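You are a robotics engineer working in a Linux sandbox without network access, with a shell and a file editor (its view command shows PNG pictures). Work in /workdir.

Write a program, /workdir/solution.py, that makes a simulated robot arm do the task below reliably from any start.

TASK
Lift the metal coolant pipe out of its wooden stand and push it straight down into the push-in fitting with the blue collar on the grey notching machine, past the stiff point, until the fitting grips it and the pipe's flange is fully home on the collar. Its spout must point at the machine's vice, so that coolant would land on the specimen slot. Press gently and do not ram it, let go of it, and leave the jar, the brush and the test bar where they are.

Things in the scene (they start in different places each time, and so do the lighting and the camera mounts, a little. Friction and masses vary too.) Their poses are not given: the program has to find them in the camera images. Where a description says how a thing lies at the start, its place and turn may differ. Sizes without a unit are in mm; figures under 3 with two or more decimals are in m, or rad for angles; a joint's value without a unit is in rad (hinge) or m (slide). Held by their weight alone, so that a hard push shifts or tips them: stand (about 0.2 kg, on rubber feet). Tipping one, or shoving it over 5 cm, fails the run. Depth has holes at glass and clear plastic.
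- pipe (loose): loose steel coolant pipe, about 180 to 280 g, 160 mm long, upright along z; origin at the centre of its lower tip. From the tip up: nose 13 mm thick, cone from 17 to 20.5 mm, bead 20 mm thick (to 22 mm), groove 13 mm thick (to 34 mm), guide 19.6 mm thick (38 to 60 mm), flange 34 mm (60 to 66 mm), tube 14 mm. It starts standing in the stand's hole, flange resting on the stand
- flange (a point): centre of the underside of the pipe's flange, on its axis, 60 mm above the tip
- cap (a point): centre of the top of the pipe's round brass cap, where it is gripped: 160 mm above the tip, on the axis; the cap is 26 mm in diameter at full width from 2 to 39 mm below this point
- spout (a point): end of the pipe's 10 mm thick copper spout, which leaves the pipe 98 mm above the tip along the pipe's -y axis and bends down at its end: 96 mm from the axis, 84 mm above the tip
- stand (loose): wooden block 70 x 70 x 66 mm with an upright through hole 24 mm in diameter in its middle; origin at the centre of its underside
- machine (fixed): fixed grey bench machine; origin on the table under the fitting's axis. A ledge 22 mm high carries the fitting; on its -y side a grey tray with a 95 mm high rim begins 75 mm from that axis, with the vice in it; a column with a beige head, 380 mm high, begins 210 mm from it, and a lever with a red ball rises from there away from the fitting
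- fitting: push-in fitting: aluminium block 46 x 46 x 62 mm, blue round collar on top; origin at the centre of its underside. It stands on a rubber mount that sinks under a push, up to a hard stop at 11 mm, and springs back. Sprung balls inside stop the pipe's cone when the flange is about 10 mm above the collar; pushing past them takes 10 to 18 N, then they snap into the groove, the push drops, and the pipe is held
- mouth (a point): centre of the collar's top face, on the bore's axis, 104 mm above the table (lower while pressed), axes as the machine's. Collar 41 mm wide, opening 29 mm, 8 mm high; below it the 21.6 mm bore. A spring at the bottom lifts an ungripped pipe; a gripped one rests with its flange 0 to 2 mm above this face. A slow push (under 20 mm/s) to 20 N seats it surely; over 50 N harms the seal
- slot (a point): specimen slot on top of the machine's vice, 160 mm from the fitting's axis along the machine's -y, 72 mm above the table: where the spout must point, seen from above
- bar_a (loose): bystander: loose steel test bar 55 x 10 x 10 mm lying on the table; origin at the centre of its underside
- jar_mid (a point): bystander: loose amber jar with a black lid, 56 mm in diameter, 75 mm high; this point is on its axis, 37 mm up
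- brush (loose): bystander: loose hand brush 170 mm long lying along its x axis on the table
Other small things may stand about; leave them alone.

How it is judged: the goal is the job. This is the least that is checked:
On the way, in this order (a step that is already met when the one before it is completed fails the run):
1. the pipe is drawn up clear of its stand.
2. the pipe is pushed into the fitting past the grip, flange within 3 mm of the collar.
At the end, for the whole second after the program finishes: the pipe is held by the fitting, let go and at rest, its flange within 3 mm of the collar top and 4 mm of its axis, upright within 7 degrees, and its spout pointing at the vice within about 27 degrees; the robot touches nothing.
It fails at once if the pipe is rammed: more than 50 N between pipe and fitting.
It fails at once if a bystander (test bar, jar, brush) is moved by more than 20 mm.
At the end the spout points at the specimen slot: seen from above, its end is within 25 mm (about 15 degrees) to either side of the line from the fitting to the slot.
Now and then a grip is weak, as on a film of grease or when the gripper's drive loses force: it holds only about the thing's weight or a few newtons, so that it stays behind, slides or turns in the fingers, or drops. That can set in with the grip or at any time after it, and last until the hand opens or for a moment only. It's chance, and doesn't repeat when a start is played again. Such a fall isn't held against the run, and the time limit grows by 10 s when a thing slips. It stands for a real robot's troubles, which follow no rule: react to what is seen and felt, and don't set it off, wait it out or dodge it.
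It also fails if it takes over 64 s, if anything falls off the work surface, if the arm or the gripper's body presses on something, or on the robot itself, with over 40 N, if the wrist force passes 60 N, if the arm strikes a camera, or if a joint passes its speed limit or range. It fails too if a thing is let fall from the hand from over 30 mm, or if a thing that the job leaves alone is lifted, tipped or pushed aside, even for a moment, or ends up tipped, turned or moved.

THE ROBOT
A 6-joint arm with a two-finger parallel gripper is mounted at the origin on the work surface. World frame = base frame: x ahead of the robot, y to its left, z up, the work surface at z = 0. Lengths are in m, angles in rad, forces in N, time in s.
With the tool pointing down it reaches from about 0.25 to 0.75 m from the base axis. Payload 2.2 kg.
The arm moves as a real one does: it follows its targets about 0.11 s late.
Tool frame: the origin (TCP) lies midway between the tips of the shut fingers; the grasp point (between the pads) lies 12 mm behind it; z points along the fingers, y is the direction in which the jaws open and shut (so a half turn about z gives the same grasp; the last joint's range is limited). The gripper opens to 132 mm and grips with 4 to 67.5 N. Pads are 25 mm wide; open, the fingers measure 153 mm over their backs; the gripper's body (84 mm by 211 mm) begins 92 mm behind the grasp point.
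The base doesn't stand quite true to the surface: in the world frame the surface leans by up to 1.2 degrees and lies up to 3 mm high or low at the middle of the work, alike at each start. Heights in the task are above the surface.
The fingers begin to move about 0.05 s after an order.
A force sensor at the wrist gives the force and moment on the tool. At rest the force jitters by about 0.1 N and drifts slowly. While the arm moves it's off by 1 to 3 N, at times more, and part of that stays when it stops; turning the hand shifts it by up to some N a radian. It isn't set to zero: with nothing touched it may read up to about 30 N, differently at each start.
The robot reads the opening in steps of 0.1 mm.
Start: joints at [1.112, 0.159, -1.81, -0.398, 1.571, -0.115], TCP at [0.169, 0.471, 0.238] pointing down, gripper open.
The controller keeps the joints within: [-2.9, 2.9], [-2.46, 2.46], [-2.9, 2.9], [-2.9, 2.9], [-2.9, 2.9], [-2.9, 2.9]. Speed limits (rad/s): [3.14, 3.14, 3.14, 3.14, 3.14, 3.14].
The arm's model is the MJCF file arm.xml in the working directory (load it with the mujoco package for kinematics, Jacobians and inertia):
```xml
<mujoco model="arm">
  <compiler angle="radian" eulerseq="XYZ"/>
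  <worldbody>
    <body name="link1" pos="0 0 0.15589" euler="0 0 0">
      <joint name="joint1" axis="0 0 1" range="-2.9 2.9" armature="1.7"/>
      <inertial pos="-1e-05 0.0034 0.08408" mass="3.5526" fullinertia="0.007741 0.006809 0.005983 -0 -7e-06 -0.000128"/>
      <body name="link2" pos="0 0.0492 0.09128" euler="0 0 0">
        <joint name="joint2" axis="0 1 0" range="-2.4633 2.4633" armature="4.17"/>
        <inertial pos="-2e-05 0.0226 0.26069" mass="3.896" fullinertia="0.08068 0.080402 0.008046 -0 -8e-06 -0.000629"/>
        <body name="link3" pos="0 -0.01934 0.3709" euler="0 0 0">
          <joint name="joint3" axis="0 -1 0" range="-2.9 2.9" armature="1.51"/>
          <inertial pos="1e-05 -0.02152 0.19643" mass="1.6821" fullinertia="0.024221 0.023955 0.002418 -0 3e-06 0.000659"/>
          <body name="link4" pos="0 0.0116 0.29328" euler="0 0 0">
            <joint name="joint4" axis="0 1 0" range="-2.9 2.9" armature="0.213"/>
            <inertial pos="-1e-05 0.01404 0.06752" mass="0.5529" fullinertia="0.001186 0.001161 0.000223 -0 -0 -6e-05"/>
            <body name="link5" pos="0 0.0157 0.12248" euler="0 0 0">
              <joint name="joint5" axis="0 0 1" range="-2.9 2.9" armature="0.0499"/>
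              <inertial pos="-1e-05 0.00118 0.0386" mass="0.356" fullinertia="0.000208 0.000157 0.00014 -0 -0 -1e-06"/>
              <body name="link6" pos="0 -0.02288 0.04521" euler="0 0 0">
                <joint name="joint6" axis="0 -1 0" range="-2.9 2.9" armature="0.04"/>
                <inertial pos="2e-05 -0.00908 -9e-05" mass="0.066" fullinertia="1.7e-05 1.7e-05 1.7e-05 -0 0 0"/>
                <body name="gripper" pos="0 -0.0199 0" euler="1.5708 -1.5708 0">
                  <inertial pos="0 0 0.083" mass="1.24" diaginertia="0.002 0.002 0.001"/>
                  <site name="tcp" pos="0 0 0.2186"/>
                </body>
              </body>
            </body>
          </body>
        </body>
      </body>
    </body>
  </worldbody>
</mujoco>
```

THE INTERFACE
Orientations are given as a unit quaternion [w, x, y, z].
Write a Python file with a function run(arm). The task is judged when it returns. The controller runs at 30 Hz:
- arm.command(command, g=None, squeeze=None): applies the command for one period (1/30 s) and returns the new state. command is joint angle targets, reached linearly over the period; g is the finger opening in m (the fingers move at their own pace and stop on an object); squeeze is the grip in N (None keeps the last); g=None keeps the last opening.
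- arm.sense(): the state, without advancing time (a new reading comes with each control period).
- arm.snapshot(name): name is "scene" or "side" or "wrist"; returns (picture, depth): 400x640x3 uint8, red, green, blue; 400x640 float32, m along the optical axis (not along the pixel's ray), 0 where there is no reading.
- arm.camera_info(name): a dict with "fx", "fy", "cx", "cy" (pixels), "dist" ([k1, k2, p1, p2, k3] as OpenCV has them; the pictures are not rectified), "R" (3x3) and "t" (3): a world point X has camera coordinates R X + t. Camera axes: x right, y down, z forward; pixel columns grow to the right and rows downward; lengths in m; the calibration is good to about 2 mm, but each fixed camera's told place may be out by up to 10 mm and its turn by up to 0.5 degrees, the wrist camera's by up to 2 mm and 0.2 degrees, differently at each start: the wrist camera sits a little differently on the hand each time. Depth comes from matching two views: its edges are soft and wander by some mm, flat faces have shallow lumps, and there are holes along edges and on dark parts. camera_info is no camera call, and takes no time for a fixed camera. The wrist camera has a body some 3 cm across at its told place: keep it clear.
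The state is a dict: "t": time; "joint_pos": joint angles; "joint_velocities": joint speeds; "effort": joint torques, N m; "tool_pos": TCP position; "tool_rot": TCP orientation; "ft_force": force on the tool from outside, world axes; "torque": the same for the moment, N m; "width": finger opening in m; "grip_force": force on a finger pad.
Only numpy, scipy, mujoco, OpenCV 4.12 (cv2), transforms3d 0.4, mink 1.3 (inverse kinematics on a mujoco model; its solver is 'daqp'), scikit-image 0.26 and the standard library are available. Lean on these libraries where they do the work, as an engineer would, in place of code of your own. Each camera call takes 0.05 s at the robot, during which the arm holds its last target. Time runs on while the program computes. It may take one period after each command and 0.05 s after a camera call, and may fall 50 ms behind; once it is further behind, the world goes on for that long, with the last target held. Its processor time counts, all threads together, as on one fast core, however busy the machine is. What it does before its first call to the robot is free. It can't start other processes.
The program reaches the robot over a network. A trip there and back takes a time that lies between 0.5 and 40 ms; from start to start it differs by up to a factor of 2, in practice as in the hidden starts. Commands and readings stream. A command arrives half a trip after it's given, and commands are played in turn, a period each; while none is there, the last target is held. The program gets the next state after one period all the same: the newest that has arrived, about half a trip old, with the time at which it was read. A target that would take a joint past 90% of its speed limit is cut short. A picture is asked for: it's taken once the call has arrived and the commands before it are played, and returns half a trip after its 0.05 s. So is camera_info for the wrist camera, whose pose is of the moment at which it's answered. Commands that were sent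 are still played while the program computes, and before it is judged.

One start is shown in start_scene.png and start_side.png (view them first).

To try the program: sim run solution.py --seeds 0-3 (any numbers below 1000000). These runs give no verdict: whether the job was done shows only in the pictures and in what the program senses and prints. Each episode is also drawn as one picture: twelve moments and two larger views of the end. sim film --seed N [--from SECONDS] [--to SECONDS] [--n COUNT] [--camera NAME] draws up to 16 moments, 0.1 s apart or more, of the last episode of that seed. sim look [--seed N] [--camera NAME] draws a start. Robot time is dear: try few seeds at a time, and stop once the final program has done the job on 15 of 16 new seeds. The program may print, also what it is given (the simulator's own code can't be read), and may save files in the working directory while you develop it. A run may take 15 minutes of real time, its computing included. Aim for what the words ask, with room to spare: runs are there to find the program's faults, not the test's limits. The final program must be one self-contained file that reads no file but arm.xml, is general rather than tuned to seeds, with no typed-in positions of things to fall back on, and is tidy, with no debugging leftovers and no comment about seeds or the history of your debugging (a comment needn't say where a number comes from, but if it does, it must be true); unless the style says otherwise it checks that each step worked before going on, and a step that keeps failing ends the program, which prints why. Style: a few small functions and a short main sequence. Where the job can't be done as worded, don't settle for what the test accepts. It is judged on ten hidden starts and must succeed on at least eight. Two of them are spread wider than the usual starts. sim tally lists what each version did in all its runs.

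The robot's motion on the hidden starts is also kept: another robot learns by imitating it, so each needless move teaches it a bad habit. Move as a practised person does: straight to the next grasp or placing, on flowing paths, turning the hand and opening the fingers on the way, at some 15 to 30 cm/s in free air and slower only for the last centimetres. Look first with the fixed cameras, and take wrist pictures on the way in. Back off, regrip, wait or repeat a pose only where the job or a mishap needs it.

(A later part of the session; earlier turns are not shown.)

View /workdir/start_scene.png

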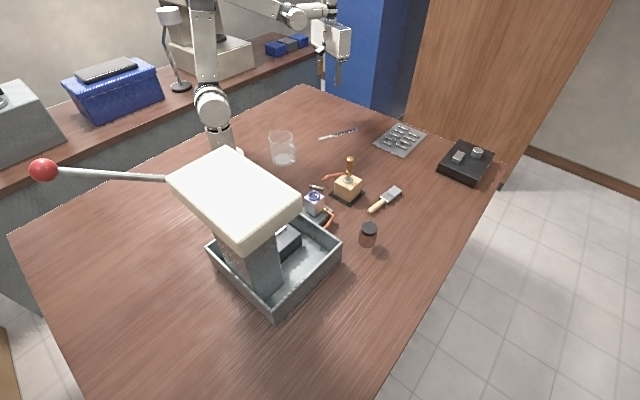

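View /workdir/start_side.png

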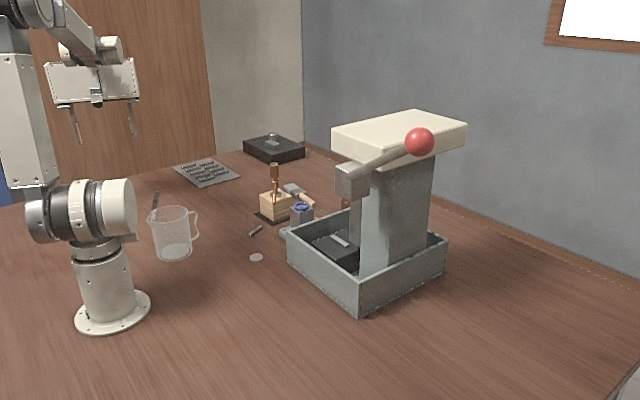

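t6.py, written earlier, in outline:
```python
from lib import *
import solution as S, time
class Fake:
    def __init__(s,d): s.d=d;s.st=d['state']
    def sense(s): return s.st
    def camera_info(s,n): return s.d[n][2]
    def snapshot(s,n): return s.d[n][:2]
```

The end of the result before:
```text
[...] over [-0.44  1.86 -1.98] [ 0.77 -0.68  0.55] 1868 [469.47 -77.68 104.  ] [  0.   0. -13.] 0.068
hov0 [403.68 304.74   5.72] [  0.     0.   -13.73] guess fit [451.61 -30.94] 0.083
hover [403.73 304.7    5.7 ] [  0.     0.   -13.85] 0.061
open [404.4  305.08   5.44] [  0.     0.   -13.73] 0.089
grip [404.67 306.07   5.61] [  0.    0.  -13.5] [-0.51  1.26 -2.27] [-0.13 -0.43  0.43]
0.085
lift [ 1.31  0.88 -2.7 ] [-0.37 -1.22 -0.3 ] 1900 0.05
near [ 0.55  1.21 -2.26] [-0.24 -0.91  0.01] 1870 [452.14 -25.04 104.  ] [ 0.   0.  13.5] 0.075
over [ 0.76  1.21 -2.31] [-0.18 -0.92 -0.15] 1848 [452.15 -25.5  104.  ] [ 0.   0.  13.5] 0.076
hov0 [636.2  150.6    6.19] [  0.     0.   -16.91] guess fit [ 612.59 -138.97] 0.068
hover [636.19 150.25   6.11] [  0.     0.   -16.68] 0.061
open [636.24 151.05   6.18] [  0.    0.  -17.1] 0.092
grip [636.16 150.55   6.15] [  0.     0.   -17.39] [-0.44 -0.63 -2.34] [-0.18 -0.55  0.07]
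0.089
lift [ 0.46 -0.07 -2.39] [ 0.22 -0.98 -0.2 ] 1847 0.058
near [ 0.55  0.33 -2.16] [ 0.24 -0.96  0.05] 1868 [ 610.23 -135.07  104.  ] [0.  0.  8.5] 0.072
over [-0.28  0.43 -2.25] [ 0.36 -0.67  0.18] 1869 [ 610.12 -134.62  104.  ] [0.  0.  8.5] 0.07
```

```bash
cd /workdir; cp solution.py base.py; cat >> solution.py <<'E'


# ---------------------------------------------------------------- doing

def run(arm):
    robot = Robot(arm)
    rough, mouth = survey(robot)
    hover = raised(rough @ GRASP, 0.07)
    robot.move((raised(hover, 0.015), FAST), (hover, NEAR), opening=OPENING)
    view = robot.look()
    robot.table = levelling(view)
    pipe = find_standing_pipe(clear_of_hand(moved(view, robot.table), robot), STAND_TOP - FLANGE, rough[:2, 3])
    mouth[:2, 3] += pipe[:2, 3] - rough[:2, 3]
    robot.move((raised(pipe @ GRASP, 0.04), NEAR), (pipe @ GRASP, NEAR))
    for _ in range(12):
        robot.step(pipe @ GRASP, 0.0)
    over = raised(mouth @ GRASP, 0.03)
    robot.move((raised(pipe @ GRASP, 0.004), 0.015), (raised(pipe @ GRASP, 0.065), 0.14), (raised(pipe @ GRASP, 0.145), 0.2),
               (raised(over, 0.015), FAST), (over, NEAR))
    view = clear_of_hand(robot.look(), robot)
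    hand = view.eye @ inv(robot.mounts["wrist"])
    held, on = fit_pipe(layer(view, 0.12, 1, hand[:2, 3], 0.12).points, hand @ inv(GRASP))
    grip = inv(held) @ hand
    mouth = find_fitting(view, mouth[:2, 3])
    print(grip[:3, 3], turn_between(GRASP, grip), mouth[:3, 3] - over[:3, 3])
    home = raised(mouth, -FLANGE) @ grip
    path = robot.path([(raised(home, 0.072), 0.06), (raised(home, 0.018), 0.05), (raised(home, -0.016), CREEP)])
    zero, index, shift = robot.state["ft_force"], 0.0, np.zeros(3)
    arm.home = home; arm.table = robot.table; arm.t0 = robot.state['t']
    while index < len(path) - 1:
        force = robot.state["ft_force"] - zero
        if force[2] > PUSH:
            break
        index = min(index + np.clip((PUSH + 3 - force[2]) / 10, 0.2, 1), len(path) - 1)
        goal = path[int(index)].copy()
        goal[:3, 3] += (index % 1) * (path[min(int(index) + 1, len(path) - 1)][:3, 3] - goal[:3, 3])
        robot.step(goal)
    for _ in range(9):
        robot.step(goal)
    robot.move((raised(home, 0.001), 0.03))
    for _ in range(9):
        robot.step(robot.target)
    for _ in range(6):
        robot.step(robot.target, OPENING)
    robot.move((raised(home, 0.07), 0.15))
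    p = find_standing_pipe(clear_of_hand(robot.look(), robot), MOUTH - FLANGE, mouth[:2, 3])
    print((inv(mouth) @ p)[:3, 3], turn_between(mouth, p))
E
cat > harness.txt <<'E'


import pickle as _pk, time as _tm
_run = run
class _Rec:
    def __init__(s, arm): s.a = arm; s.L = []; s.P = []; s.info = {}
    def sense(s): return s.a.sense()
    def camera_info(s, n): s.info[n] = s.a.camera_info(n); return s.info[n]
    def snapshot(s, n):
        s0 = s.a.sense(); r = s.a.snapshot(n); s.P.append((n, *r, s0, s.a.sense())); return r
    def command(s, q, g=None, squeeze=None):
        q, g, squeeze = _fault(s, q, g, squeeze)
        r = s.a.command(q, g, squeeze); s.L.append(dict(r, q=np.array(q), g=g)); return r
def _fault(s, q, g, squeeze): return q, g, squeeze
def run(arm):
    np.set_printoptions(precision=4, suppress=True)
    r = _Rec(arm); r.s0 = arm.sense()
    try: _run(r)
    finally:
        d = {k: v for k, v in r.__dict__.items() if k != 'a'}
        f = f'data/r{_tm.time():.2f}.pkl'; _pk.dump(d, open(f, 'wb')); print(f)
E
cat > t8.py <<'E'
from t6 import *
import sys
d=pickle.load(open(sorted(glob.glob('data/r*.pkl'))[int(sys.argv[1])],'rb'))
L=[s for s in d['L'] if s['t']>d['t0']];cfg=S.mink.Configuration(S.MODEL)
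for s in L[::2]:
    cfg.update(s['q']);c=cfg.get_transform_frame_to_world('tcp','site').translation()
    print(round(s['t'],2),(S.apply(d['table'],c)-d['home'][:3,3])*1e3,(S.apply(d['table'],s['tool_pos'])-d['home'][:3,3])*1e3,s['ft_force']-L[0]['ft_force'],s['torque']-L[0]['torque'],round(s['width'],4),round(s['grip_force']))
E
cat solution.py harness.txt > dbg.py; sim run dbg.py --seeds 0-1; python t8.py -2; python t8.py -1
```

```text
seed 0: ran (14.62 s, 0.05 s of it while the program computed)
  peaks (forces smoothed over 0.04 s; joint_speed as a share of its limit): {'wrist_N': 29.08, 'joint_speed': 0.26}
  printed:
    [0.0009 0.0001 0.126 ] [-0.0085  0.0037 -0.0016] [ 0.0056  0.0035 -0.156 ]
    [-0.0008 -0.0003 -0.0612] [ 0.      0.     -0.0124]
    data/r1799218279.24.pkl
seed 1: ran (14.18 s, 0.12 s of it while the program computed)
  peaks (forces smoothed over 0.04 s; joint_speed as a share of its limit): {'wrist_N': 28.34, 'joint_speed': 0.33}
  printed:
    [ 0.0005 -0.0017  0.1265] [0.0066 0.0066 0.0016] [ 0.0041  0.0044 -0.156 ]
    [-0.001   0.0004 -0.0626] [ 0.      0.     -0.0078]
    data/r1799218280.44.pkl
seed 0 drawn, picture: /workdir/pics/film_17_0.png
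seed 1 drawn, picture: /workdir/pics/film_17_1.png
2 run
7.02 [-6.41 -3.34 89.87] [-6.38 -1.51 92.93] [0. 0. 0.] [0. 0. 0.] 0.025 55
7.08 [-6.15 -3.2  89.14] [-6.22 -2.03 92.33] [0.43 0.04 0.06] [-0.   -0.01 -0.  ] 0.025 55
7.15 [-5.48 -2.85 87.28] [-6.12 -2.41 91.55] [0.07 0.21 0.52] [ 0.    0.   -0.01] 0.025 55
7.22 [-4.42 -2.3  84.31] [-5.8  -2.57 90.39] [0.04 0.63 0.25] [ 0.03 -0.01  0.01] 0.025 55
7.28 [-3.13 -1.63 80.72] [-5.17 -2.76 88.4 ] [0.5  0.05 0.36] [-0.01 -0.02 -0.  ] 0.025 55
7.35 [-1.87 -0.97 77.03] [-4.32 -3.04 85.39] [0.8  0.41 0.91] [ 0.07 -0.04 -0.02] 0.025 55
7.42 [-0.86 -0.45 73.42] [-3.52 -3.88 81.61] [-0.52 -0.59  0.21] [-0.09 -0.01 -0.01] 0.025 55
7.48 [-0.26 -0.13 69.91] [-2.51 -3.71 77.64] [ 0.51  0.19 -0.04] [-0.02 -0.04 -0.01] 0.025 55
7.55 [-0.03 -0.02 66.52] [-1.5  -2.94 73.8 ] [0.74 0.36 0.03] [ 0.02 -0.04 -0.01] 0.025 55
7.62 [-0.    0.   63.17] [-0.75 -2.07 70.21] [ 0.47  0.17 -0.17] [ 0.02 -0.07 -0.  ] 0.025 55
7.68 [-0.    0.   59.84] [-0.34 -1.36 66.79] [-0.25  0.08  0.24] [ 0.03 -0.06 -0.01] 0.025 55
7.75 [-0.    0.   56.51] [-0.18 -0.86 63.47] [-0.06  0.24  0.13] [ 0.02 -0.04 -0.01] 0.025 55
7.82 [-0.    0.   53.17] [-0.11 -0.51 60.2 ] [0.46 0.34 0.04] [ 0.02 -0.05 -0.01] 0.025 55
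7.88 [-0.    0.   49.84] [-0.06 -0.29 56.92] [0.27 0.12 0.72] [ 0.01 -0.04 -0.01] 0.025 55
7.95 [-0.    0.   46.51] [-0.03 -0.14 53.61] [0.   0.2  0.32] [ 0.02 -0.03 -0.01] 0.025 55
8.02 [-0.    0.   43.17] [-0.   -0.05 50.28] [ 0.13 -0.34  0.2 ] [ 0.02 -0.04  0.  ] 0.025 55
8.08 [-0.    0.   39.84] [ 0.01 -0.   46.95] [0.52 0.46 0.21] [ 0.03 -0.05  0.  ] 0.025 55
8.15 [-0.    0.   36.51] [ 0.01  0.02 43.61] [-0.21 -0.19  0.14] [ 0.03 -0.04  0.  ] 0.025 55
8.22 [-0.    0.   33.17] [ 0.02  0.02 40.28] [-0.26  0.19  0.48] [ 0.02 -0.02 -0.01] 0.025 55
8.28 [-0.    0.   29.84] [ 0.02  0.03 36.94] [ 0.39  0.09 -0.  ] [ 0.02 -0.04 -0.  ] 0.025 55
8.35 [-0.    0.   26.51] [ 0.02  0.02 33.61] [-0.22 -0.75  0.68] [ 0.01 -0.04 -0.01] 0.025 55
8.42 [-0.    0.   23.24] [ 0.03  0.02 30.28] [-0.05 -0.02  0.38] [ 0.02 -0.03 -0.  ] 0.025 55
8.48 [-0.    0.   20.33] [ 0.02  0.03 26.95] [ 0.33 -0.26  0.49] [ 0.01 -0.05 -0.02] 0.025 55
8.55 [-0.    0.   18.09] [-0.02  0.04 23.68] [ 0.23  0.   -0.19] [ 0.03 -0.04 -0.  ] 0.025 55
8.62 [-0.   -0.   16.54] [-0.09  0.06 20.7 ] [ 0.22 -0.93 -0.41] [ 0.01 -0.04 -0.01] 0.025 55
8.68 [-0.   -0.   15.39] [-0.16  0.08 18.31] [ 0.14 -0.23 -0.53] [ 0.03 -0.03 -0.  ] 0.025 55
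8.75 [-0.    0.   14.32] [-0.14  0.08 16.62] [ 0.6   0.2  -0.19] [ 0.03 -0.06 -0.01] 0.025 55
8.82 [-0.   -0.   13.26] [-0.03  0.05 15.48] [ 0.09  0.3  -0.46] [ 0.02 -0.05 -0.01] 0.025 55
8.88 [-0.    0.   12.19] [ 0.08  0.02 14.52] [ 0.16  0.12 -0.14] [ 0.02 -0.05  0.  ] 0.025 55
8.95 [ 0.    0.   11.12] [ 0.11  0.   13.51] [-0.48 -0.24  0.12] [ 0.01 -0.03 -0.  ] 0.025 55
9.02 [-0.    0.   10.06] [ 0.09  0.01 12.44] [-0.02 -0.18  0.35] [ 0.   -0.02  0.  ] 0.025 55
9.08 [ 0.   -0.    8.99] [ 0.06  0.02 11.35] [-0.45 -0.41  0.31] [ 0.01 -0.03 -0.01] 0.025 55
9.15 [-0.    0.    7.92] [ 0.05  0.04 10.26] [0.2  0.14 0.65] [ 0.11 -0.   -0.  ] 0.025 55
9.22 [-0.   -0.    6.86] [0.21 0.04 9.36] [-0.16  0.43  1.89] [ 0.31  0.03 -0.  ] 0.025 55
9.28 [0.   0.   5.79] [0.37 0.01 8.49] [-0.15  1.07  3.34] [0.4  0.12 0.  ] 0.025 55
9.35 [-0.   -0.    4.72] [ 0.48 -0.02  7.58] [0.02 1.33 4.08] [ 0.47  0.18 -0.01] 0.025 55
9.42 [-0.   -0.    3.66] [ 0.58 -0.04  6.64] [-0.64  1.34  5.22] [ 0.49  0.26 -0.  ] 0.025 55
9.48 [-0.    0.    2.59] [ 0.67 -0.07  5.67] [-0.69  1.38  6.43] [ 0.51  0.31 -0.01] 0.025 55
9.55 [-0.    0.    1.52] [ 0.75 -0.08  4.69] [-0.89  1.59  7.44] [ 0.56  0.36 -0.01] 0.025 55
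9.62 [-0.    0.    0.46] [ 0.83 -0.1   3.71] [-0.83  1.56  8.84] [ 0.59  0.42 -0.  ] 0.025 55
9.68 [-0.    0.   -0.61] [ 0.98 -0.14  2.81] [-1.27  1.39  9.74] [ 0.61  0.5  -0.01] 0.025 55
9.75 [-0.    0.   -1.68] [ 1.16 -0.19  1.96] [-1.79  1.31 10.59] [ 0.63  0.57 -0.01] 0.025 55
9.82 [-0.    0.   -2.74] [ 1.32 -0.25  1.09] [-1.5   1.62 11.14] [ 0.57  0.6  -0.  ] 0.025 55
9.88 [-0.    0.   -3.81] [ 1.34 -0.33  0.06] [-1.83  0.48 10.69] [0.2  0.54 0.  ] 0.025 55
9.95 [-0.    0.   -4.88] [ 0.98 -0.29 -1.43] [-0.51  0.3   5.81] [0.06 0.21 0.  ] 0.025 55
10.02 [-0.    0.   -5.94] [ 0.35 -0.07 -3.25] [-0.44  0.93  4.21] [ 0.19 -0.08 -0.01] 0.025 55
10.08 [-0.    0.   -7.01] [ 0.43 -0.09 -4.37] [0.35 1.13 5.47] [ 0.21 -0.06 -0.  ] 0.025 55
10.15 [ 0.   -0.   -8.08] [ 0.6  -0.14 -5.25] [-0.01  1.19  7.12] [ 0.25  0.09 -0.  ] 0.025 55
10.22 [ 0.    0.   -9.14] [ 0.7  -0.17 -6.14] [-1.    0.76  8.43] [ 0.25  0.2  -0.  ] 0.025 55
10.28 [  0.     0.   -10.21] [ 0.8  -0.2  -7.05] [-0.94  0.74  9.52] [ 0.3   0.31 -0.  ] 0.025 55
10.35 [ -0.    -0.   -11.28] [ 0.93 -0.23 -7.93] [-1.59  0.63 10.66] [ 0.33  0.45 -0.01] 0.025 55
10.42 [ -0.     0.   -12.34] [ 1.06 -0.26 -8.81] [-2.19  1.34 12.25] [ 0.39  0.57 -0.01] 0.025 55
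10.48 [ -0.    -0.   -13.41] [ 1.19 -0.3  -9.69] [-2.19  1.64 13.03] [ 0.45  0.7  -0.  ] 0.025 55
10.55 [ -0.     0.   -14.43] [  1.33  -0.33 -10.56] [-2.79  1.74 14.31] [0.5  0.81 0.  ] 0.025 55
10.62 [  0.     0.   -15.16] [  2.14  -0.53 -10.73] [-5.13  2.47 21.28] [0.77 1.42 0.  ] 0.025 55
10.68 [  0.     0.   -15.34] [  2.79  -0.7  -10.85] [-6.22  3.27 25.96] [ 0.95  1.77 -0.02] 0.025 55
10.75 [  0.     0.   -15.34] [  3.26  -0.82 -10.91] [-7.79  3.73 28.16] [ 1.1  2.  -0. ] 0.025 55
10.82 [  0.    -0.   -15.34] [  3.45  -0.87 -10.93] [-7.26  3.69 27.94] [ 1.11  1.95 -0.01] 0.025 55
10.88 [ -0.     0.   -15.34] [  3.5   -0.88 -10.94] [-7.46  3.97 28.66] [1.14 2.02 0.  ] 0.025 55
10.95 [  0.     0.   -15.34] [  3.5   -0.88 -10.94] [-7.45  3.97 28.43] [ 1.13  2.03 -0.01] 0.025 55
11.02 [  0.     0.   -15.27] [  3.51  -0.88 -10.94] [-7.38  3.9  28.3 ] [ 1.13  2.03 -0.01] 0.025 55
11.08 [  0.    -0.   -14.88] [  3.51  -0.88 -10.94] [-7.37  3.78 28.23] [1.14 2.03 0.01] 0.025 55
11.15 [ -0.     0.   -13.88] [  3.51  -0.88 -10.93] [-7.42  3.98 28.14] [ 1.13  2.04 -0.  ] 0.025 55
11.22 [ -0.    -0.   -12.27] [  3.51  -0.89 -10.93] [-7.64  4.12 27.99] [ 1.14  2.02 -0.01] 0.025 55
11.28 [ -0.     0.   -10.34] [  3.51  -0.88 -10.94] [-7.29  3.8  28.35] [1.12 2.01 0.  ] 0.025 55
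11.35 [-0.    0.   -8.34] [  3.23  -0.82 -11.  ] [-4.61  3.09 31.36] [0.91 1.26 0.  ] 0.025 55
11.42 [-0.    0.   -6.34] [  2.41  -0.61 -10.81] [-1.35  1.05 21.6 ] [0.54 0.41 0.  ] 0.025 55
11.48 [-0.    0.   -4.34] [  1.13  -0.28 -10.62] [ 0.33  0.82 13.54] [ 0.25 -0.14 -0.01] 0.025 55
11.55 [-0.    0.   -2.38] [ -0.01   0.02 -10.15] [ 1.73  0.17 10.7 ] [ 0.02 -0.53 -0.01] 0.025 55
11.62 [-0.    0.   -0.71] [-0.38  0.12 -8.82] [ 1.53 -0.29  8.93] [-0.02 -0.57 -0.01] 0.025 55
11.68 [-0.  -0.   0.4] [-0.77  0.22 -7.41] [ 2.09 -0.51  7.69] [-0.06 -0.62 -0.01] 0.025 55
11.75 [-0.   -0.    0.89] [-1.11  0.32 -6.12] [ 2.39 -0.87  5.76] [-0.07 -0.7  -0.01] 0.025 55
11.82 [-0.  0.  1.] [-1.4   0.43 -4.71] [ 2.18 -0.13  4.51] [ 0.03 -0.74 -0.02] 0.025 55
11.88 [ 0. -0.  1.] [-1.21  0.37 -3.09] [ 1.88 -0.2   4.13] [ 0.07 -0.63 -0.01] 0.025 55
11.95 [ 0. -0.  1.] [-1.19  0.37 -2.08] [2.49 0.08 2.73] [ 0.08 -0.58 -0.01] 0.025 55
12.02 [ 0. -0.  1.] [-1.17  0.36 -1.47] [ 1.88 -0.03  2.05] [ 0.08 -0.54 -0.  ] 0.025 55
12.08 [ 0. -0.  1.] [-1.1   0.34 -1.  ] [1.59 0.22 2.02] [ 0.1  -0.47 -0.01] 0.025 55
12.15 [ 0. -0.  1.] [-1.01  0.32 -0.63] [1.62 0.29 1.58] [ 0.14 -0.41 -0.  ] 0.025 55
12.22 [ 0. -0.  1.] [-0.91  0.29 -0.34] [0.97 0.54 1.31] [ 0.15 -0.33 -0.01] 0.025 55
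12.28 [ 0. -0.  1.] [-0.83  0.23 -0.09] [0.26 0.16 2.08] [ 0.02 -0.05 -0.  ] 0.0296 0
12.35 [ 0. -0.  1.] [-0.66  0.18  0.22] [0.38 0.39 2.22] [ 0.02 -0.05 -0.01] 0.0446 0
12.42 [0.   0.   1.32] [-0.49  0.12  0.47] [-0.22  0.19  2.07] [ 0.01 -0.03 -0.01] 0.0561 0
12.48 [-0.    0.    3.31] [-0.35  0.09  0.67] [0.28 0.31 2.38] [ 0.02 -0.05 -0.01] 0.059 0
12.55 [-0.    0.    8.31] [-0.45  0.11  1.09] [0.3  0.29 2.28] [ 0.01 -0.05 -0.01] 0.0597 0
12.62 [-0.    0.   16.32] [-0.76  0.2   2.77] [0.11 0.25 1.88] [ 0.01 -0.04 -0.01] 0.06 0
12.68 [-0.  0. 26.] [-0.95  0.25  7.1 ] [-0.14 -0.43  1.12] [-0.   -0.03 -0.01] 0.06 0
12.75 [-0.  0. 36.] [-0.81  0.2  14.44] [-0.71 -0.26  2.43] [ 0.01 -0.05 -0.01] 0.06 0
12.82 [-0.    0.   45.99] [-0.47  0.1  23.78] [-0.22 -0.42  1.71] [ 0.   -0.05 -0.01] 0.06 0
12.88 [-0.    0.   55.54] [-0.17  0.01 33.91] [-0.38  0.44  2.52] [ 0.01 -0.05 -0.01] 0.06 0
12.95 [-0.    0.   63.28] [ 0.   -0.04 44.06] [ 0.17 -0.71  2.9 ] [-0.   -0.04 -0.01] 0.06 0
13.02 [-0.    0.   67.95] [ 0.18 -0.1  53.72] [ 0.86 -1.11  2.16] [-0.01 -0.04 -0.01] 0.06 0
13.08 [-0.    0.   69.73] [ 0.48 -0.18 61.94] [1.11 0.21 3.54] [ 0.02 -0.03 -0.01] 0.06 0
13.15 [-0.  0. 70.] [ 0.71 -0.25 67.52] [ 0.9  -0.28  3.08] [ 0.02 -0.05 -0.  ] 0.06 0
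6.61 [-4.95 -2.9  89.36] [-5.62 -0.53 90.22] [0. 0. 0.] [0. 0. 0.] 0.025 55
6.67 [-4.74 -2.78 88.6 ] [-5.19 -1.19 90.14] [ 0.01 -0.29  0.71] [-0.   -0.02  0.01] 0.025 55
6.74 [-4.2  -2.46 86.7 ] [-4.82 -1.72 89.99] [-0.08 -0.41  1.21] [-0.01 -0.01  0.01] 0.025 55
6.81 [-3.33 -1.95 83.66] [-4.45 -2.04 89.13] [0.05 0.22 0.68] [-0.   -0.    0.01] 0.025 55
6.88 [-2.28 -1.34 79.99] [-3.87 -1.98 87.15] [0.22 0.12 1.14] [ 0.02 -0.01  0.01] 0.025 55
6.94 [-1.29 -0.76 76.23] [-3.13 -2.   84.05] [-0.11  0.32  1.2 ] [-0.01 -0.01  0.  ] 0.025 55
7.01 [-0.54 -0.32 72.57] [-2.31 -1.98 80.23] [-0.33 -0.5   0.66] [-0.   -0.02  0.01] 0.025 55
7.08 [-0.14 -0.08 69.07] [-1.5  -1.98 76.25] [-0.18 -0.16  1.25] [-0.01 -0.02  0.  ] 0.025 55
7.14 [-0.01 -0.01 65.68] [-0.81 -1.99 72.45] [-0.06  0.22  0.8 ] [-0.01 -0.04  0.01] 0.025 55
7.21 [-0.   -0.   62.34] [-0.38 -2.   68.89] [-0.36 -0.49  0.39] [-0.01 -0.05  0.  ] 0.025 55
7.28 [-0.   -0.   59.01] [-0.21 -1.99 65.51] [ 0.2  -0.86  0.35] [-0.   -0.04  0.01] 0.025 55
7.34 [-0.    0.   55.68] [-0.16 -1.98 62.22] [-0.44 -0.16  0.81] [-0.01 -0.04  0.01] 0.025 55
7.41 [-0.    0.   52.34] [-0.15 -1.9  58.95] [-0.32 -1.02  0.98] [-0.05 -0.03  0.01] 0.025 55
7.47 [-0.   -0.   49.01] [-0.11 -1.45 55.66] [-0.08 -0.15  1.36] [-0.01 -0.04  0.  ] 0.025 55
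7.54 [-0.    0.   45.68] [-0.07 -1.01 52.36] [-0.56 -0.24  0.79] [-0.02 -0.03  0.01] 0.025 55
7.61 [-0.    0.   42.34] [-0.04 -0.65 49.03] [-0.18 -0.04  0.22] [-0.01 -0.03  0.01] 0.025 55
7.67 [-0.   -0.   39.01] [-0.02 -0.39 45.7 ] [ 0.22 -0.83  0.7 ] [-0.01 -0.04  0.01] 0.025 55
7.74 [-0.    0.   35.68] [ 0.   -0.2  42.37] [-0.05 -0.68  1.75] [-0.01 -0.03  0.01] 0.025 55
7.81 [-0.   -0.   32.34] [ 0.01 -0.09 39.03] [-0.16  0.11  1.18] [ 0.   -0.04  0.  ] 0.025 55
7.88 [-0.   -0.   29.01] [ 0.01 -0.02 35.69] [ 0.13 -0.05  0.44] [-0.01 -0.03  0.  ] 0.025 55
7.94 [-0.    0.   25.68] [ 0.02  0.01 32.36] [ 0.45 -0.55  1.37] [-0.02 -0.04  0.01] 0.025 55
8.01 [-0.   -0.   22.48] [ 0.05  0.07 29.06] [-0.06  0.62  1.39] [ 0.13 -0.09  0.01] 0.025 55
8.07 [-0.   -0.   19.72] [ 0.05  0.14 25.74] [-0.54  0.81  1.14] [ 0.12 -0.05  0.03] 0.025 55
8.14 [-0.    0.   17.66] [ 0.    0.15 22.55] [0.36 0.41 1.05] [ 0.12 -0.08  0.01] 0.025 55
8.21 [ 0.   -0.   16.24] [-0.07  0.16 19.77] [ 0.03  0.72 -0.02] [ 0.11 -0.09  0.01] 0.025 55
8.28 [ 0.    0.   15.12] [-0.11  0.18 17.65] [-0.49  0.09  0.55] [ 0.11 -0.1   0.02] 0.025 55
8.34 [-0.    0.   14.06] [-0.06  0.17 16.19] [ 0.38 -0.34  0.62] [ 0.1  -0.08 -0.01] 0.025 55
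8.41 [-0.    0.   12.99] [ 0.04  0.16 15.12] [0.1  0.27 0.9 ] [ 0.12 -0.06  0.02] 0.025 55
8.47 [-0.    0.   11.92] [ 0.09  0.15 14.12] [0.09 0.23 0.53] [ 0.12 -0.05  0.  ] 0.025 55
8.54 [ 0.    0.   10.86] [ 0.09  0.15 13.08] [-0.22  0.44  0.6 ] [ 0.12 -0.04  0.01] 0.025 55
8.61 [-0.    0.    9.79] [ 0.07  0.16 12.01] [-0.07  0.57  0.72] [ 0.12 -0.05  0.01] 0.025 55
8.68 [-0.    0.    8.72] [ 0.06  0.16 10.93] [-0.24  0.07  0.64] [ 0.11 -0.05  0.01] 0.025 55
8.74 [ 0.   -0.    7.66] [0.06 0.16 9.85] [0.13 0.01 0.63] [ 0.12 -0.06  0.01] 0.025 55
8.81 [-0.    0.    6.59] [0.17 0.17 8.88] [0.25 0.8  1.91] [ 0.25 -0.09  0.01] 0.025 55
8.88 [ 0.   -0.    5.52] [0.39 0.16 8.04] [-0.48  0.85  3.43] [0.37 0.05 0.  ] 0.025 55
8.94 [-0.    0.    4.46] [0.49 0.16 7.12] [-0.98  1.16  4.12] [0.48 0.13 0.01] 0.025 55
9.01 [-0.    0.    3.39] [0.57 0.16 6.17] [-0.98  1.55  5.03] [0.59 0.2  0.01] 0.025 55
9.07 [ 0.   -0.    2.32] [0.61 0.19 5.15] [-1.01  1.91  6.26] [0.8  0.26 0.01] 0.025 55
9.14 [0.   0.   1.26] [0.66 0.21 4.14] [-1.    2.59  7.83] [ 0.93  0.31 -0.  ] 0.025 55
9.21 [0.   0.   0.19] [0.72 0.22 3.13] [-1.24  2.77  9.11] [1.04 0.34 0.02] 0.025 55
9.28 [ 0.    0.   -0.88] [0.82 0.21 2.16] [-1.55  3.36  9.51] [1.1  0.42 0.02] 0.025 55
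9.34 [-0.    0.   -1.94] [0.96 0.17 1.24] [-1.88  2.88 10.47] [1.05 0.48 0.03] 0.025 55
9.41 [ 0.   -0.   -3.01] [1.13 0.13 0.37] [-1.96  3.11 11.42] [1.03 0.55 0.02] 0.025 55
9.47 [-0.   -0.   -4.08] [ 1.28  0.07 -0.54] [-1.69  1.97 11.5 ] [0.76 0.48 0.01] 0.025 55
9.54 [ 0.    0.   -5.14] [ 1.36  0.07 -1.52] [-1.55  2.67 10.92] [0.87 0.56 0.02] 0.025 55
9.61 [-0.    0.   -6.21] [ 0.96  0.08 -3.01] [-0.8   1.75  6.74] [0.51 0.19 0.01] 0.025 55
9.68 [-0.    0.   -7.28] [ 0.31  0.16 -4.81] [0.39 0.53 5.03] [ 0.19 -0.1   0.01] 0.025 55
9.74 [ 0.   -0.   -8.34] [ 0.42  0.15 -5.9 ] [0.09 0.58 7.07] [ 0.25 -0.05  0.  ] 0.025 55
9.81 [-0.    0.   -9.41] [ 0.6   0.13 -6.77] [-0.97  0.51  8.73] [0.34 0.17 0.01] 0.025 55
9.88 [ -0.     0.   -10.48] [ 0.68  0.12 -7.68] [-1.52  0.93  9.69] [0.38 0.28 0.02] 0.025 55
9.94 [  0.     0.   -11.54] [ 0.78  0.11 -8.6 ] [-2.12  1.09 10.41] [0.46 0.42 0.01] 0.025 55
10.01 [  0.     0.   -12.61] [ 0.89  0.1  -9.5 ] [-2.3   1.24 11.67] [0.53 0.57 0.  ] 0.025 55
10.07 [ -0.     0.   -13.67] [  1.     0.1  -10.41] [-2.47  1.34 13.14] [0.61 0.7  0.01] 0.025 55
10.14 [ -0.     0.   -14.66] [  1.12   0.09 -11.31] [-2.92  1.32 14.53] [0.69 0.84 0.01] 0.025 55
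10.21 [  0.    -0.   -15.42] [  1.56   0.05 -11.88] [-4.12  2.42 20.58] [0.94 1.17 0.02] 0.025 55
10.28 [ -0.     0.   -15.67] [  2.29  -0.01 -11.99] [-6.77  3.92 24.75] [ 1.46  1.85 -0.01] 0.025 55
10.34 [ -0.     0.   -15.67] [  2.71  -0.04 -12.06] [-7.84  5.19 27.71] [1.77 2.18 0.  ] 0.025 55
10.41 [  0.     0.   -15.67] [  2.86  -0.05 -12.09] [-8.08  5.51 28.45] [1.85 2.18 0.  ] 0.025 55
10.47 [ -0.     0.   -15.67] [  2.96  -0.03 -12.08] [-7.91  5.2  27.98] [1.8  2.18 0.01] 0.025 55
10.54 [ -0.    -0.   -15.67] [  2.97  -0.03 -12.09] [-8.    5.21 28.2 ] [1.81 2.2  0.02] 0.025 55
10.61 [  0.     0.   -15.66] [  2.97  -0.03 -12.09] [-7.96  5.44 28.17] [1.82 2.22 0.02] 0.025 55
10.68 [  0.    -0.   -15.47] [  2.98  -0.03 -12.08] [-7.98  5.33 28.16] [1.81 2.21 0.01] 0.025 55
10.74 [  0.     0.   -14.79] [  2.97  -0.03 -12.09] [-7.72  5.3  28.29] [1.82 2.21 0.02] 0.025 55
10.81 [  0.    -0.   -13.47] [  2.97  -0.03 -12.09] [-8.12  5.22 28.14] [ 1.81  2.21 -0.  ] 0.025 55
10.88 [ -0.     0.   -11.66] [  2.97  -0.03 -12.09] [-7.97  5.41 28.06] [1.81 2.21 0.01] 0.025 55
10.94 [-0.    0.   -9.67] [  2.8   -0.01 -12.14] [-5.77  4.92 32.06] [ 1.65  1.64 -0.  ] 0.025 55
11.01 [-0.   -0.   -7.67] [  2.18   0.02 -12.01] [-2.54  2.91 23.69] [1.12 0.72 0.01] 0.025 55
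11.07 [-0.    0.   -5.67] [  0.95   0.11 -11.8 ] [ 0.04  0.55 14.54] [ 0.24 -0.17  0.01] 0.025 55
11.14 [-0.    0.   -3.67] [ -0.01   0.15 -11.16] [ 2.01 -0.6  10.36] [-0.11 -0.67  0.  ] 0.025 55
11.21 [-0.    0.   -1.78] [-0.29  0.16 -9.71] [ 2.13 -0.94  9.24] [-0.16 -0.77 -0.  ] 0.025 55
11.28 [-0.   -0.   -0.27] [-0.71  0.27 -8.26] [1.95 0.01 7.13] [ 0.   -0.73 -0.  ] 0.025 55
11.34 [ 0.   -0.    0.62] [-1.33  0.36 -6.8 ] [2.24 0.05 4.98] [-0.11 -0.89  0.01] 0.025 55
11.41 [ 0.   -0.    0.95] [-1.32  0.37 -4.68] [ 2.62 -0.22  4.27] [-0.05 -0.82  0.  ] 0.025 55
11.47 [ 0. -0.  1.] [-1.29  0.36 -2.94] [ 2.31 -0.64  2.54] [-0.03 -0.78 -0.01] 0.025 55
11.54 [ 0. -0.  1.] [-1.31  0.37 -1.91] [ 1.83 -0.27  2.01] [-0.01 -0.76  0.  ] 0.025 55
11.61 [ 0. -0.  1.] [-1.25  0.36 -1.29] [1.57 0.01 1.34] [ 0.04 -0.68  0.  ] 0.025 55
11.68 [0. 0. 1.] [-1.18  0.35 -0.87] [ 1.68 -0.29  0.92] [ 0.07 -0.61 -0.  ] 0.025 55
11.74 [-0.  0.  1.] [-1.09  0.34 -0.56] [1.58 0.08 0.68] [ 0.12 -0.52 -0.  ] 0.025 55
11.81 [-0.  0.  1.] [-1.    0.33 -0.32] [0.86 0.34 0.13] [ 0.18 -0.44  0.  ] 0.025 55
11.88 [-0.  0.  1.] [-0.94  0.28 -0.11] [-0.44 -0.16  2.45] [-0.03 -0.01  0.01] 0.026 0
11.94 [-0.  0.  1.] [-0.58  0.09  0.42] [ 0.12 -0.86  3.41] [-0.05 -0.04  0.  ] 0.0384 0
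12.01 [-0.    0.    1.06] [-0.32  0.06  0.78] [ 0.26 -0.56  3.24] [-0.01 -0.04 -0.  ] 0.0534 0
12.07 [-0. -0.  2.] [-0.25  0.04  0.89] [ 0.01 -0.46  2.98] [-0.03 -0.04  0.  ] 0.0584 0
12.14 [-0.   -0.    5.39] [-0.21  0.03  1.12] [-0.04 -0.26  2.92] [-0.02 -0.04 -0.  ] 0.0596 0
12.21 [-0.  0. 12.] [-0.53  0.08  2.08] [0.   0.01 2.91] [-0.02 -0.04  0.  ] 0.0599 0
12.28 [-0.    0.   21.06] [-0.86  0.14  5.23] [-0.06  0.09  2.06] [-0.02 -0.04  0.01] 0.06 0
12.34 [-0.  0. 31.] [-0.87  0.13 11.46] [ 0.61 -0.73  2.11] [-0.01 -0.03  0.01] 0.06 0
12.41 [-0.  0. 41.] [-0.59  0.06 20.16] [-0.42 -0.48  3.79] [-0.02 -0.04  0.01] 0.06 0
12.47 [-0.    0.   50.89] [-0.23 -0.02 30.11] [-0.51 -0.21  3.02] [-0.02 -0.03  0.01] 0.06 0
12.54 [-0.    0.   59.74] [-0.01 -0.09 40.3 ] [-0.51 -0.21  3.74] [-0.01 -0.04 -0.  ] 0.06 0
12.61 [-0.   -0.   66.03] [ 0.14 -0.13 50.22] [-0.1   0.15  3.74] [-0.02 -0.02  0.01] 0.06 0
12.68 [-0.    0.   69.14] [ 0.41 -0.2  59.12] [0.06 0.17 5.05] [-0.01 -0.03  0.  ] 0.06 0
12.74 [ 0.   -0.   69.96] [ 0.71 -0.27 65.8 ] [-0.58 -0.84  4.97] [-0.02 -0.03  0.01] 0.06 0
```

View /workdir/pics/film_17_0.png

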